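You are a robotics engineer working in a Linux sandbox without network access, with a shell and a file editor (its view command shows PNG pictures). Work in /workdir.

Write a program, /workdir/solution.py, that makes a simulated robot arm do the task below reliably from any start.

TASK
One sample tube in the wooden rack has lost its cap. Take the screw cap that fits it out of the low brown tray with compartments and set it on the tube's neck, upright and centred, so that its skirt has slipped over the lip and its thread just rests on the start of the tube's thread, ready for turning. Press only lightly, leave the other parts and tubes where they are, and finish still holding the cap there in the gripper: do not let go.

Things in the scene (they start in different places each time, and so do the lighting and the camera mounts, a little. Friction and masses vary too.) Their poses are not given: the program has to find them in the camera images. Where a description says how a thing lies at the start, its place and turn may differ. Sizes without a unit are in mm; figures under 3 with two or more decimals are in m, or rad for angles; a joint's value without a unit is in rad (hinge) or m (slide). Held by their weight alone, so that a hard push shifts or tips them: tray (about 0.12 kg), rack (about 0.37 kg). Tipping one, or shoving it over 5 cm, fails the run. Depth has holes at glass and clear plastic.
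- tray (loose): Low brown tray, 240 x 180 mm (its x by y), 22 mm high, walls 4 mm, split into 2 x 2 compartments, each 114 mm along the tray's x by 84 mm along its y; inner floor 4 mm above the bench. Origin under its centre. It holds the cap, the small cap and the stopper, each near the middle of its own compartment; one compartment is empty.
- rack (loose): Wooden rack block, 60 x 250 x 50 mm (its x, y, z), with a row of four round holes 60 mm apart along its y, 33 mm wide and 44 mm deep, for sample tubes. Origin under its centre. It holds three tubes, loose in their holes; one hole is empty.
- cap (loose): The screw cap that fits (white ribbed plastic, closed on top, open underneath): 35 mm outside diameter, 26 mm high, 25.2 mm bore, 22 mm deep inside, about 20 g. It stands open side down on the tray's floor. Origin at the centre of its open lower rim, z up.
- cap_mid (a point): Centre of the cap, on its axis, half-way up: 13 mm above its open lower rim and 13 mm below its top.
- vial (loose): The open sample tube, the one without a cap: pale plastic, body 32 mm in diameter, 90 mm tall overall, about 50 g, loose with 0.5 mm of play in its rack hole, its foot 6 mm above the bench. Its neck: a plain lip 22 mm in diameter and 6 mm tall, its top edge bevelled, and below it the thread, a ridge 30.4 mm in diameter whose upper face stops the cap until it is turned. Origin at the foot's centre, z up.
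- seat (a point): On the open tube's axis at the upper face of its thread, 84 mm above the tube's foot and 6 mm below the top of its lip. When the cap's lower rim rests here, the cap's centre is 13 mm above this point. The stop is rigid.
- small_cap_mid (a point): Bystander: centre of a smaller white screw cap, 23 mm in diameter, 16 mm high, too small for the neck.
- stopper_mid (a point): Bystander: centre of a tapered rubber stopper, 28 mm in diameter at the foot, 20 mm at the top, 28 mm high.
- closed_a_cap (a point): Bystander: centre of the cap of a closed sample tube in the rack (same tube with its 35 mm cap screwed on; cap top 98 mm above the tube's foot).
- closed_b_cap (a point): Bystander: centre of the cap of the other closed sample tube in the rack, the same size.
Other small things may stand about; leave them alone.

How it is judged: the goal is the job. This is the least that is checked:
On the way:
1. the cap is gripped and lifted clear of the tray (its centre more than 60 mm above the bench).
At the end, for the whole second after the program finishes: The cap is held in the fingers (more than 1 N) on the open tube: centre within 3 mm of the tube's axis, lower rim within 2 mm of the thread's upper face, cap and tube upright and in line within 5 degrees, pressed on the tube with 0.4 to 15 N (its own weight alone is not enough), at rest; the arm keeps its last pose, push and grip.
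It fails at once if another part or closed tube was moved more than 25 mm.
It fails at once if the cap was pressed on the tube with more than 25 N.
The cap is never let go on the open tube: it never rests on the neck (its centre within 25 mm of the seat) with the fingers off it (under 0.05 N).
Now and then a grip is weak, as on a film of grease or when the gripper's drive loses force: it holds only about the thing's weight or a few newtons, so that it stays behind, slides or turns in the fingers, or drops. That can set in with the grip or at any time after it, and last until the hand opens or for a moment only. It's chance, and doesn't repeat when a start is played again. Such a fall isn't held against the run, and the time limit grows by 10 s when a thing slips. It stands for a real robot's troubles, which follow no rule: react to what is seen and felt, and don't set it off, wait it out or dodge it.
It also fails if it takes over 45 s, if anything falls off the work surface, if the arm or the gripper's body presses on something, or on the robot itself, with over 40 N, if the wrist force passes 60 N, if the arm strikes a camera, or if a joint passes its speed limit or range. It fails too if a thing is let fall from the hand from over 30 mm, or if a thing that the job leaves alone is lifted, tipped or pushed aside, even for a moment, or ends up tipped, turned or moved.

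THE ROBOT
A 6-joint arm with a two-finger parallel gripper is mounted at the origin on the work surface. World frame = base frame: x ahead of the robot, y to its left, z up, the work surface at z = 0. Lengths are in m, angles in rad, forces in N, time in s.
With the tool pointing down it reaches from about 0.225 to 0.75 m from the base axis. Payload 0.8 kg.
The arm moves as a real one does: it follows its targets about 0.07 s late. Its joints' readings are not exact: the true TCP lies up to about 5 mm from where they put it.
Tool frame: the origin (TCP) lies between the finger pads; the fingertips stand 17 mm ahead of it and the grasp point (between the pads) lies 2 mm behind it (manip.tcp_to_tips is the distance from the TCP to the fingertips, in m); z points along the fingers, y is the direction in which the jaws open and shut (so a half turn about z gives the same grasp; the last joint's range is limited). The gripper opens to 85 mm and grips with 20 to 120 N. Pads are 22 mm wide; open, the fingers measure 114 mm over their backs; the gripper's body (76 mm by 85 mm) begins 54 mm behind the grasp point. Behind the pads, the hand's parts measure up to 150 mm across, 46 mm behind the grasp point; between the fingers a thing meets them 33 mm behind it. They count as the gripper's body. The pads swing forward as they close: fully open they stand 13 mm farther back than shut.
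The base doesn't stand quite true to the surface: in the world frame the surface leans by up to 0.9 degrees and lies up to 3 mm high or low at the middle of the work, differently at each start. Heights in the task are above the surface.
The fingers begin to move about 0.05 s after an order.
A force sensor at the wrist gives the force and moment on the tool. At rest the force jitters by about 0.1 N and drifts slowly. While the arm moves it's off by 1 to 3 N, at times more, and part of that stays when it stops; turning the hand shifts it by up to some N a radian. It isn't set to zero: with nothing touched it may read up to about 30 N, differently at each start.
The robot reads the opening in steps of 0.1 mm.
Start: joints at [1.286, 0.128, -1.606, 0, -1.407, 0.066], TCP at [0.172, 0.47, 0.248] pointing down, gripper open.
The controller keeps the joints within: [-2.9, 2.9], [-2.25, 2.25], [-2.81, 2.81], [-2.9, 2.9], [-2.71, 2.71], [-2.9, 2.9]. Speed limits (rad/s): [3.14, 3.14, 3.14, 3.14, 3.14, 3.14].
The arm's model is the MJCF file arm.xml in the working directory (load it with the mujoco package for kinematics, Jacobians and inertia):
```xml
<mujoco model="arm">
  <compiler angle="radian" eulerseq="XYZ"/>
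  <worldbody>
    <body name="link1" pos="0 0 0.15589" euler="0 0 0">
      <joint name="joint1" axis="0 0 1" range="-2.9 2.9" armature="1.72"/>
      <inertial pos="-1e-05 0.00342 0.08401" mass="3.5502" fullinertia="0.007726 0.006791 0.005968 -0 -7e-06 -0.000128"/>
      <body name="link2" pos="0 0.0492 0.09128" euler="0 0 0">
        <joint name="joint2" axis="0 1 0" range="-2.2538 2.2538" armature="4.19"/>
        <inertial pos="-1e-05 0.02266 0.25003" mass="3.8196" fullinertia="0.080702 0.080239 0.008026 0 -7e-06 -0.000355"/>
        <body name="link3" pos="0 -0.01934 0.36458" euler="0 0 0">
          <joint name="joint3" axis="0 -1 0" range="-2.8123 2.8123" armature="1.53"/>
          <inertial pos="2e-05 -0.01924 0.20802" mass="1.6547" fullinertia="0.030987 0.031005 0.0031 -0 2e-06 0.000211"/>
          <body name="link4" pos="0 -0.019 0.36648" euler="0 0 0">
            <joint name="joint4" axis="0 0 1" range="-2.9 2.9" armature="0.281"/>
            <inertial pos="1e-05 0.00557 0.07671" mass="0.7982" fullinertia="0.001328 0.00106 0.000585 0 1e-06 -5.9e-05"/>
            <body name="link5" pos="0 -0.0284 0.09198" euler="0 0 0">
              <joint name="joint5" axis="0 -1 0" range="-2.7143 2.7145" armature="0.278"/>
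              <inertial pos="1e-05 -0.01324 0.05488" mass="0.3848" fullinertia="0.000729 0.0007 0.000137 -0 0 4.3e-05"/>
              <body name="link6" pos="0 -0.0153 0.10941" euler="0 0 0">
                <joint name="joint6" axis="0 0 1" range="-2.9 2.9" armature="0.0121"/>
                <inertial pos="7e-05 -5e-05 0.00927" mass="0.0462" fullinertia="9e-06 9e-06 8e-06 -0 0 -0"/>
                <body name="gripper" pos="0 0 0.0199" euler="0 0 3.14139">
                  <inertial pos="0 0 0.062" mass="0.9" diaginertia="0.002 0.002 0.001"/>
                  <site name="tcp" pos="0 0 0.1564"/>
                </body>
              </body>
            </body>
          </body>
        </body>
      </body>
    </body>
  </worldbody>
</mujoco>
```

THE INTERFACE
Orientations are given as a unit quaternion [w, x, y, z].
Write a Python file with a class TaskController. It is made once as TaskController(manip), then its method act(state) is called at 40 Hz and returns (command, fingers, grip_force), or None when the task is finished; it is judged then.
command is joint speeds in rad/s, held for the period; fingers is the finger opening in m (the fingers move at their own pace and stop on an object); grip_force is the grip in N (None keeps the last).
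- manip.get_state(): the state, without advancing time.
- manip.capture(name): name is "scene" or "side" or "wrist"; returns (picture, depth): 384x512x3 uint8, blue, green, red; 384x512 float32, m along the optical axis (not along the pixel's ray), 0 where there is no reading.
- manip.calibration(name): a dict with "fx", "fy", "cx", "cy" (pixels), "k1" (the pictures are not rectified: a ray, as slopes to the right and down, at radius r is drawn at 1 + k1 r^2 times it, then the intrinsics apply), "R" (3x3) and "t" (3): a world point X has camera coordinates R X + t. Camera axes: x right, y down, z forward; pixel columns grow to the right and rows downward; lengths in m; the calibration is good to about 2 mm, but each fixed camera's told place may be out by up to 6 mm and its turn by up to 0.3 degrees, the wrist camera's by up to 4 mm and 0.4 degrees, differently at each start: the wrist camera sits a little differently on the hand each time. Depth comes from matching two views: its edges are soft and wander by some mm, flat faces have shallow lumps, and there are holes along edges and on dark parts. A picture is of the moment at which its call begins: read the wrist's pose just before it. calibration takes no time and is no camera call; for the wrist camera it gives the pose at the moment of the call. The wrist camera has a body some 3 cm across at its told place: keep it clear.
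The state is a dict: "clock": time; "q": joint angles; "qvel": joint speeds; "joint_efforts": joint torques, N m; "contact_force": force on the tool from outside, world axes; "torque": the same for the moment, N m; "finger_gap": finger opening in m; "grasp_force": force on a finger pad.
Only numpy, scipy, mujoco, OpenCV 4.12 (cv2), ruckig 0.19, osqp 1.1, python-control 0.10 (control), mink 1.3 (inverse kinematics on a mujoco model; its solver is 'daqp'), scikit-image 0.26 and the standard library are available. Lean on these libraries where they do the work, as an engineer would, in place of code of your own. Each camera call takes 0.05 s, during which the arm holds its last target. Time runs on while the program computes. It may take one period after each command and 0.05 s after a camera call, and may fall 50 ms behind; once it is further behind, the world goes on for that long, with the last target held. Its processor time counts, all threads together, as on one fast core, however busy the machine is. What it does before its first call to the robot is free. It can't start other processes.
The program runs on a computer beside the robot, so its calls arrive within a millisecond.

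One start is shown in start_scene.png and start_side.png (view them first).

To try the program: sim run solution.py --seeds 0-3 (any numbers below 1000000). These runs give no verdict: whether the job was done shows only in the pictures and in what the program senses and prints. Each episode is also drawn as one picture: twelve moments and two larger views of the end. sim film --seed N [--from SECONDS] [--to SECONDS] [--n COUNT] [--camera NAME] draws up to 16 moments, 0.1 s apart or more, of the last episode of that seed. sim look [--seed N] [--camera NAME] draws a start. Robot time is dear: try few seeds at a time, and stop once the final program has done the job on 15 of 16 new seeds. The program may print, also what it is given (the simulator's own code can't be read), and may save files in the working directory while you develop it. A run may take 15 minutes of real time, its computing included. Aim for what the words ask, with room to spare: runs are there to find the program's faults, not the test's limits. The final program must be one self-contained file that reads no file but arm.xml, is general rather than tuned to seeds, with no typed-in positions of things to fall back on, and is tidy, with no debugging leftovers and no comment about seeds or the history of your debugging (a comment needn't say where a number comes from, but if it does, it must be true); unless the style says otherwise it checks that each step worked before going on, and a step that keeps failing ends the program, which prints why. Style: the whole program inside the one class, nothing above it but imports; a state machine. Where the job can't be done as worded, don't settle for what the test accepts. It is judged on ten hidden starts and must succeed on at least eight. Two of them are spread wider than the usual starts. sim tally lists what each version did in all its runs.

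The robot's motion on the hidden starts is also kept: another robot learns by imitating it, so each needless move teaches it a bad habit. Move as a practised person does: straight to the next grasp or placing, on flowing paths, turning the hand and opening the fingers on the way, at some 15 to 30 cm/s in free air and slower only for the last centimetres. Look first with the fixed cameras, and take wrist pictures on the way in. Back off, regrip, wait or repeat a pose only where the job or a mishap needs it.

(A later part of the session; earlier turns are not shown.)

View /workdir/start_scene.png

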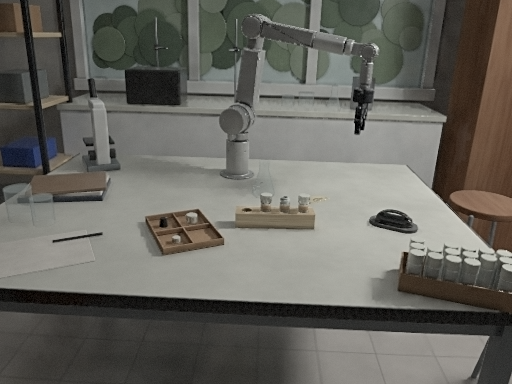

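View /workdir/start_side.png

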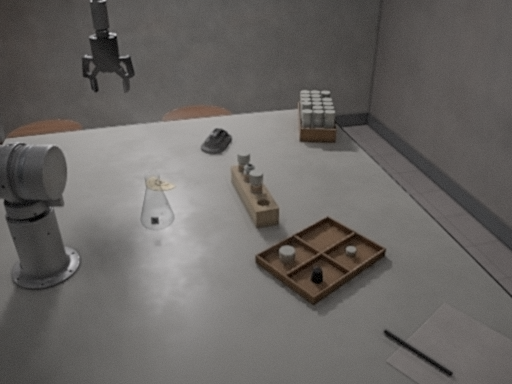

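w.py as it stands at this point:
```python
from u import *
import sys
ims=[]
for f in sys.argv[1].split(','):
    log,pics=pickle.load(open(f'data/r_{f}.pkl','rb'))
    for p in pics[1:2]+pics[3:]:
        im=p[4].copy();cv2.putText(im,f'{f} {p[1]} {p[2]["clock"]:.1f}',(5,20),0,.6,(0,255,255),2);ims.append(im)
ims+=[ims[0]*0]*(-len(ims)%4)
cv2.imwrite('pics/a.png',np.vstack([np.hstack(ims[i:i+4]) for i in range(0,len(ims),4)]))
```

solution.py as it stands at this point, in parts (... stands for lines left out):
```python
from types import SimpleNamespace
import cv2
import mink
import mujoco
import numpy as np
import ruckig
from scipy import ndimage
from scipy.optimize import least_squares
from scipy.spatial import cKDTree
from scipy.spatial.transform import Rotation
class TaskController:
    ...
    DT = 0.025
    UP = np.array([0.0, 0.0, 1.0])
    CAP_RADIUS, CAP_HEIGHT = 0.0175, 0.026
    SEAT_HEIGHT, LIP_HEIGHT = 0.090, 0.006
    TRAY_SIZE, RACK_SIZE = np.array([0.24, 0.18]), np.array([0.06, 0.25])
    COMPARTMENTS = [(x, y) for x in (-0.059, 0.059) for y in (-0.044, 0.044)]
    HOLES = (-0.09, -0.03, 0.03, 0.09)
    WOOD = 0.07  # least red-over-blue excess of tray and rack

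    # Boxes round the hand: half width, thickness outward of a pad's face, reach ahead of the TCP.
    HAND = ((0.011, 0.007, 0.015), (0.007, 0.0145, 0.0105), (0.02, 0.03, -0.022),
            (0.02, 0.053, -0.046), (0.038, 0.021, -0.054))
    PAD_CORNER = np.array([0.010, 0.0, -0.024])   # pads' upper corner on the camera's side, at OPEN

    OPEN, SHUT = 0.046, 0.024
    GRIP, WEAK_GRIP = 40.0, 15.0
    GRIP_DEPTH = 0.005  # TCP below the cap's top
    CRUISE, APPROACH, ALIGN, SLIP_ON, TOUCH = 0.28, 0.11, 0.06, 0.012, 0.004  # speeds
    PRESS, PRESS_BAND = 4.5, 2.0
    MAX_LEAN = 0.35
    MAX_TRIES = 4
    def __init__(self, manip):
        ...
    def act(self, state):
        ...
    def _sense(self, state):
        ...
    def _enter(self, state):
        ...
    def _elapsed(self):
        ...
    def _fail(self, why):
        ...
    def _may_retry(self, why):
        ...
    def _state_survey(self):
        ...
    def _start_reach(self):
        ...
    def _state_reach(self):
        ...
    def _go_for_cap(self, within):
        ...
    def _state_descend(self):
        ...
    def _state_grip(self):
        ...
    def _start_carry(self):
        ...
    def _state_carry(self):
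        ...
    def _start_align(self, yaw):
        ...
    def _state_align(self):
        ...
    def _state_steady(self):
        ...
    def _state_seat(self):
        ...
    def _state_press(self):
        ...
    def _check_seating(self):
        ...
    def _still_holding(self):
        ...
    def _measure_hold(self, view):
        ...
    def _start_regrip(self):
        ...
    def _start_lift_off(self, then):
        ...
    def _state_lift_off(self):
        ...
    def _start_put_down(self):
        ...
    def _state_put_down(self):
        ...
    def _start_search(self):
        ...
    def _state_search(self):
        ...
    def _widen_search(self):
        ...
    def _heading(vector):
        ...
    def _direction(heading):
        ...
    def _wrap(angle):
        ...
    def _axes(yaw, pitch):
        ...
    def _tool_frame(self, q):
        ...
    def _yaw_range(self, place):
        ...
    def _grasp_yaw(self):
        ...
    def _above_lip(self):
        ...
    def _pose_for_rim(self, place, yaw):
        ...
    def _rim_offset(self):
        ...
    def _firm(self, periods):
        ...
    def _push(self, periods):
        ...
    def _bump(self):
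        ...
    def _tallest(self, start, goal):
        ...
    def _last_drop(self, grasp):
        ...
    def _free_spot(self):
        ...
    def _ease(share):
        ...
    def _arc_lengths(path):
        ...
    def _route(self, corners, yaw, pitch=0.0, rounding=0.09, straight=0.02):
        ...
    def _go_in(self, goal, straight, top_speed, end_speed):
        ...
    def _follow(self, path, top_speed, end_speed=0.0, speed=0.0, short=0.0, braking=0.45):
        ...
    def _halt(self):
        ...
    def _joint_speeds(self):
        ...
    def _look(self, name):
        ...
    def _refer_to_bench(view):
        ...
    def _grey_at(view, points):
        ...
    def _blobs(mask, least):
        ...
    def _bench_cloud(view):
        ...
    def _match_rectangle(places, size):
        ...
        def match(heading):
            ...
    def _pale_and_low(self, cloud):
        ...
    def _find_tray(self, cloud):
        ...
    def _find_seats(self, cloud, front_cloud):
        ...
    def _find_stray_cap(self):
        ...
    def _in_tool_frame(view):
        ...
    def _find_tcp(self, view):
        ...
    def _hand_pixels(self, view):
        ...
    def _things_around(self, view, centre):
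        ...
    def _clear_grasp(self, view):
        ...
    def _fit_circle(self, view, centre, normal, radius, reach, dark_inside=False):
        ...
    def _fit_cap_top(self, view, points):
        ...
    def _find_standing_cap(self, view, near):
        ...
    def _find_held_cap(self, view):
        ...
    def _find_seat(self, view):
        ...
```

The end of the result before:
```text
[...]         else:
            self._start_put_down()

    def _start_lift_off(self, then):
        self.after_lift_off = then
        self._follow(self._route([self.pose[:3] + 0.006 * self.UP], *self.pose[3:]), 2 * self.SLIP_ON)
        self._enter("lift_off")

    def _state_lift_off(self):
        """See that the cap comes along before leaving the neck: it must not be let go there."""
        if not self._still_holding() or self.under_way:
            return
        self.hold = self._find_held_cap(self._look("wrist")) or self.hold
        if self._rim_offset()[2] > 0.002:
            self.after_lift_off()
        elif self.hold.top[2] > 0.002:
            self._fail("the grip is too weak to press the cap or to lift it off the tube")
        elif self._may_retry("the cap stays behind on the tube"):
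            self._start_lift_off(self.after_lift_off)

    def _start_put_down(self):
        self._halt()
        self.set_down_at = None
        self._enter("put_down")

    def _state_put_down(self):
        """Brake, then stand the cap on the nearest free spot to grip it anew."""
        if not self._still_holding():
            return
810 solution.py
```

```bash
cd /workdir; sed -i "s/-0.024\])   # pads/-0.024])  # pads/" solution.py; sim run solution.py --seeds 100-107 | grep -v printed; sim tally | tail -2
```

```text
seed 100: ran (9.76 s, 0.06 s of it while the program computed)
  peaks (forces smoothed over 0.04 s; joint_speed as a share of its limit): {'wrist_N': 5.43, 'joint_speed': 0.25}
    8.4 s: cap held on the tube: 0.1 mm off its axis, rim +0.1 mm from the thread, tilt 0.2 deg, push 2.9 N
seed 101: ran (11.0 s, 0.05 s of it while the program computed)
  peaks (forces smoothed over 0.04 s; joint_speed as a share of its limit): {'wrist_N': 5.5, 'joint_speed': 0.24}
    9.7 s: cap held on the tube: 0.4 mm off its axis, rim +0.2 mm from the thread, tilt 0.9 deg, push 3.6 N
seed 102: ran (10.4 s, 0.05 s of it while the program computed)
  peaks (forces smoothed over 0.04 s; joint_speed as a share of its limit): {'wrist_N': 5.69, 'joint_speed': 0.29}
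    9.1 s: cap held on the tube: 0.4 mm off its axis, rim -0.0 mm from the thread, tilt 1.0 deg, push 3.0 N
seed 103: ran (10.47 s)
  peaks (forces smoothed over 0.04 s; joint_speed as a share of its limit): {'wrist_N': 5.45, 'joint_speed': 0.33}
    9.1 s: cap held on the tube: 0.3 mm off its axis, rim +0.1 mm from the thread, tilt 0.3 deg, push 3.5 N
seed 104: ran (11.32 s, 0.05 s of it while the program computed)
  peaks (forces smoothed over 0.04 s; joint_speed as a share of its limit): {'wrist_N': 5.54, 'joint_speed': 0.28}
    10.0 s: cap held on the tube: 0.2 mm off its axis, rim +0.0 mm from the thread, tilt 0.5 deg, push 3.4 N
seed 105: ran (12.83 s, 0.06 s of it while the program computed)
  peaks (forces smoothed over 0.04 s; joint_speed as a share of its limit): {'wrist_N': 5.82, 'joint_speed': 0.27}
    5.1 s: the grip has gone weak; trying again
    11.5 s: cap held on the tube: 0.4 mm off its axis, rim +0.2 mm from the thread, tilt 0.6 deg, push 3.0 N
seed 106: ran (9.8 s, 0.05 s of it while the program computed)
  peaks (forces smoothed over 0.04 s; joint_speed as a share of its limit): {'wrist_N': 5.91, 'joint_speed': 0.27}
    8.4 s: cap held on the tube: 0.6 mm off its axis, rim +0.2 mm from the thread, tilt 0.5 deg, push 3.0 N
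seed 107: ran (10.27 s, 0.05 s of it while the program computed)
  peaks (forces smoothed over 0.04 s; joint_speed as a share of its limit): {'wrist_N': 5.66, 'joint_speed': 0.31}
    8.9 s: cap held on the tube: 0.1 mm off its axis, rim -0.3 mm from the thread, tilt 0.3 deg, push 3.4 N
seed 100 drawn, picture: /workdir/pics/film_45_100.png
seed 101 drawn, picture: /workdir/pics/film_45_101.png
seed 102 drawn, picture: /workdir/pics/film_45_102.png
seed 103 drawn, picture: /workdir/pics/film_45_103.png
seed 104 drawn, picture: /workdir/pics/film_45_104.png
seed 105 drawn, picture: /workdir/pics/film_45_105.png
seed 106 drawn, picture: /workdir/pics/film_45_106.png
seed 107 drawn, picture: /workdir/pics/film_45_107.png
8 run
version 6, dev.py: 2 runs, on seeds 5-6; peak wrist force 4 N, highest fall 2 mm, largest shift of a thing to be left alone 0 mm
version 7, solution.py as it stands: 8 runs, on seeds 100-107; peak wrist force 6 N, highest fall 0 mm, largest shift of a thing to be left alone 0 mm
```

```bash
cd /workdir; sim run solution.py --seeds 108-115 | grep -v -e printed -e drawn; sim tally | tail -1; python3 - <<'E'
import cv2,glob,numpy as np
ims=[]
for s in range(100,116):
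    im=cv2.imread(glob.glob(f'pics/film_*_{s}.png')[0])[675:]
    im=cv2.resize(np.hstack([im[120:,170:430],im[:330,700:]]),None,fx=.85,fy=.85,interpolation=cv2.INTER_AREA);cv2.putText(im,str(s),(5,20),0,.7,(0,255,255),2);ims.append(im)
ims+=[ims[0]*0]*2
cv2.imwrite('pics/a.png',np.vstack([np.hstack(ims[i:i+3]) for i in range(0,18,3)]))
E
```

View /workdir/pics/a.png

```text
seed 108: ran (10.2 s, 0.05 s of it while the program computed)
  peaks (forces smoothed over 0.04 s; joint_speed as a share of its limit): {'wrist_N': 5.85, 'joint_speed': 0.24}
    8.8 s: cap held on the tube: 0.3 mm off its axis, rim -0.2 mm from the thread, tilt 0.9 deg, push 3.1 N
seed 109: ran (10.35 s, 0.05 s of it while the program computed)
  peaks (forces smoothed over 0.04 s; joint_speed as a share of its limit): {'wrist_N': 5.46, 'joint_speed': 0.3}
    9.0 s: cap held on the tube: 0.2 mm off its axis, rim -0.2 mm from the thread, tilt 0.9 deg, push 3.8 N
seed 110: ran (14.6 s, 0.05 s of it while the program computed)
  peaks (forces smoothed over 0.04 s; joint_speed as a share of its limit): {'wrist_N': 5.96, 'joint_speed': 0.3}
    4.7 s: the grip has gone weak; trying again
    4.9 s: the cap slipped out of the fingers; trying again
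    6.7 s: the grip has gone weak; trying again
    13.2 s: cap held on the tube: 0.3 mm off its axis, rim -0.1 mm from the thread, tilt 0.7 deg, push 3.7 N
seed 111: ran (9.7 s, 0.05 s of it while the program computed)
  peaks (forces smoothed over 0.04 s; joint_speed as a share of its limit): {'wrist_N': 5.59, 'joint_speed': 0.25}
    8.3 s: cap held on the tube: 0.4 mm off its axis, rim -0.3 mm from the thread, tilt 0.3 deg, push 3.2 N
seed 112: ran (9.57 s, 0.05 s of it while the program computed)
  peaks (forces smoothed over 0.04 s; joint_speed as a share of its limit): {'wrist_N': 5.42, 'joint_speed': 0.4}
    8.2 s: cap held on the tube: 0.4 mm off its axis, rim +0.1 mm from the thread, tilt 0.4 deg, push 4.0 N
seed 113: ran (11.65 s, 0.05 s of it while the program computed)
  peaks (forces smoothed over 0.04 s; joint_speed as a share of its limit): {'wrist_N': 5.55, 'joint_speed': 0.31}
    10.3 s: cap held on the tube: 0.3 mm off its axis, rim -0.2 mm from the thread, tilt 0.3 deg, push 3.0 N
seed 114: ran (11.15 s, 0.05 s of it while the program computed)
  peaks (forces smoothed over 0.04 s; joint_speed as a share of its limit): {'wrist_N': 5.35, 'joint_speed': 0.38}
    9.8 s: cap held on the tube: 0.4 mm off its axis, rim -0.1 mm from the thread, tilt 0.8 deg, push 3.1 N
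seed 115: ran (10.52 s, 0.05 s of it while the program computed)
  peaks (forces smoothed over 0.04 s; joint_speed as a share of its limit): {'wrist_N': 5.95, 'joint_speed': 0.31}
    9.2 s: cap held on the tube: 0.4 mm off its axis, rim -0.3 mm from the thread, tilt 0.2 deg, push 3.7 N
8 run
version 7, solution.py as it stands: 16 runs, on seeds 100-115; peak wrist force 6 N, highest fall 5 mm, largest shift of a thing to be left alone 0 mm
```

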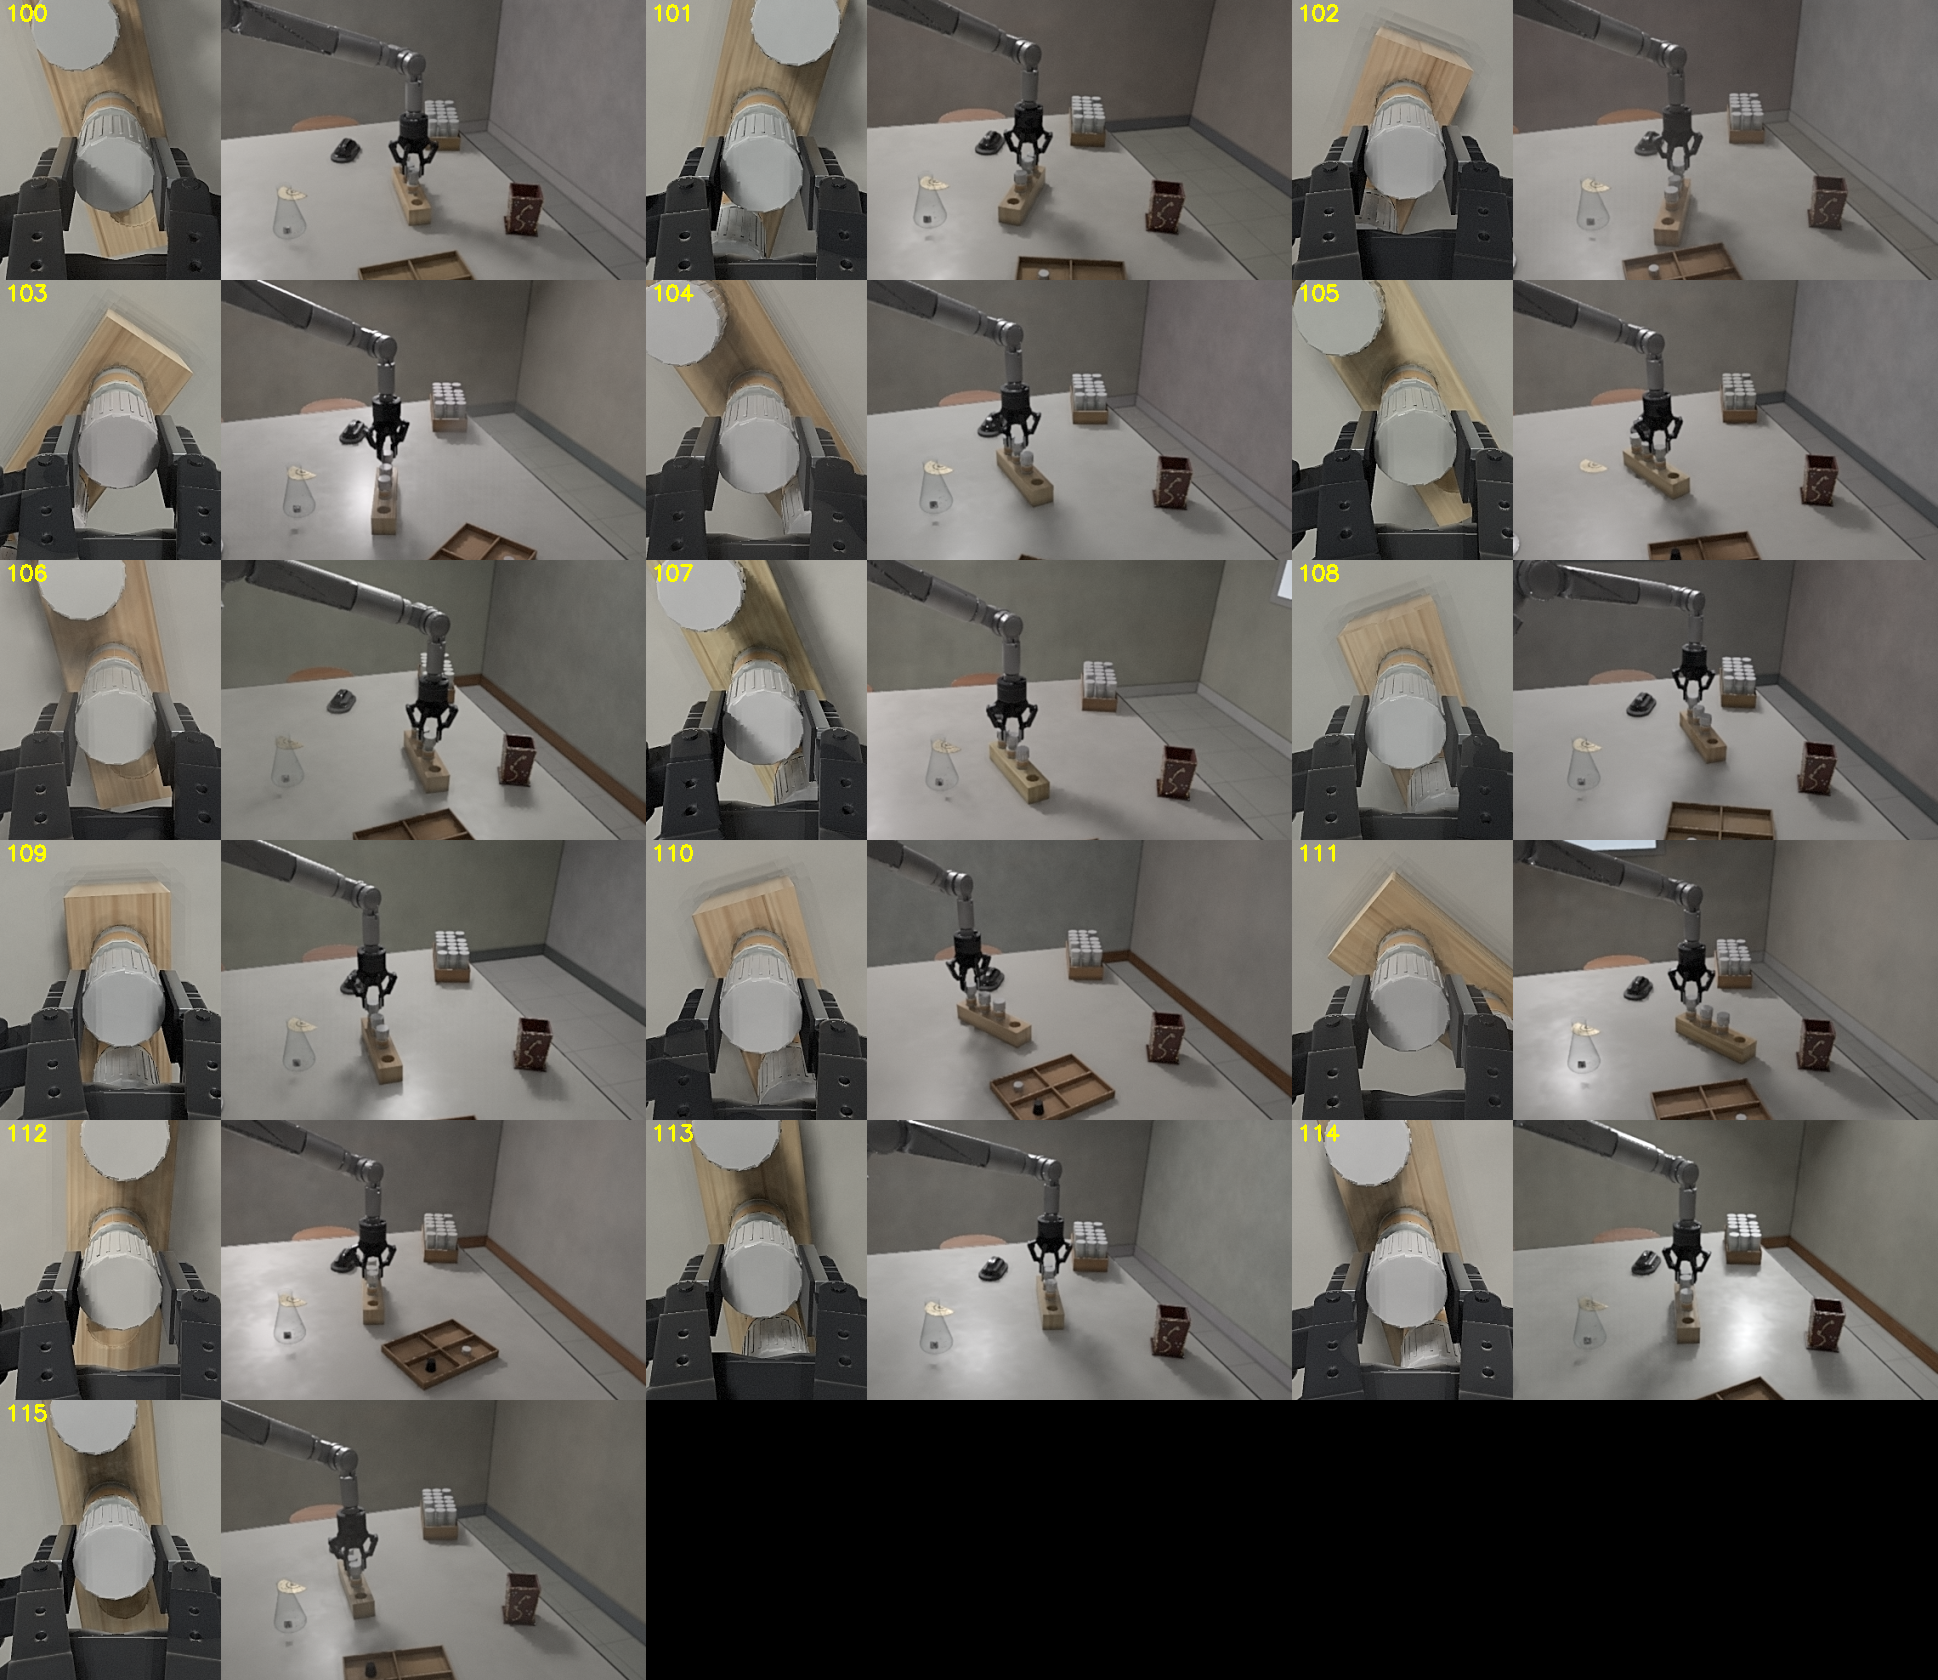

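```bash
cd /workdir; rm -rf data keep __pycache__ grab.py probe.py dev.py devtail.py faults.py old1.py off.py chk.py pl.py u.py v.py w.py; ls; grep -n -i -E "seed|debug|pickle|open\(" solution.py; sim tally | tail -1
```

```text
arm.xml
pics
solution.py
start_scene.png
start_side.png
version 7, solution.py as it stands: 16 runs, on seeds 100-115; peak wrist force 6 N, highest fall 5 mm, largest shift of a thing to be left alone 0 mm
```

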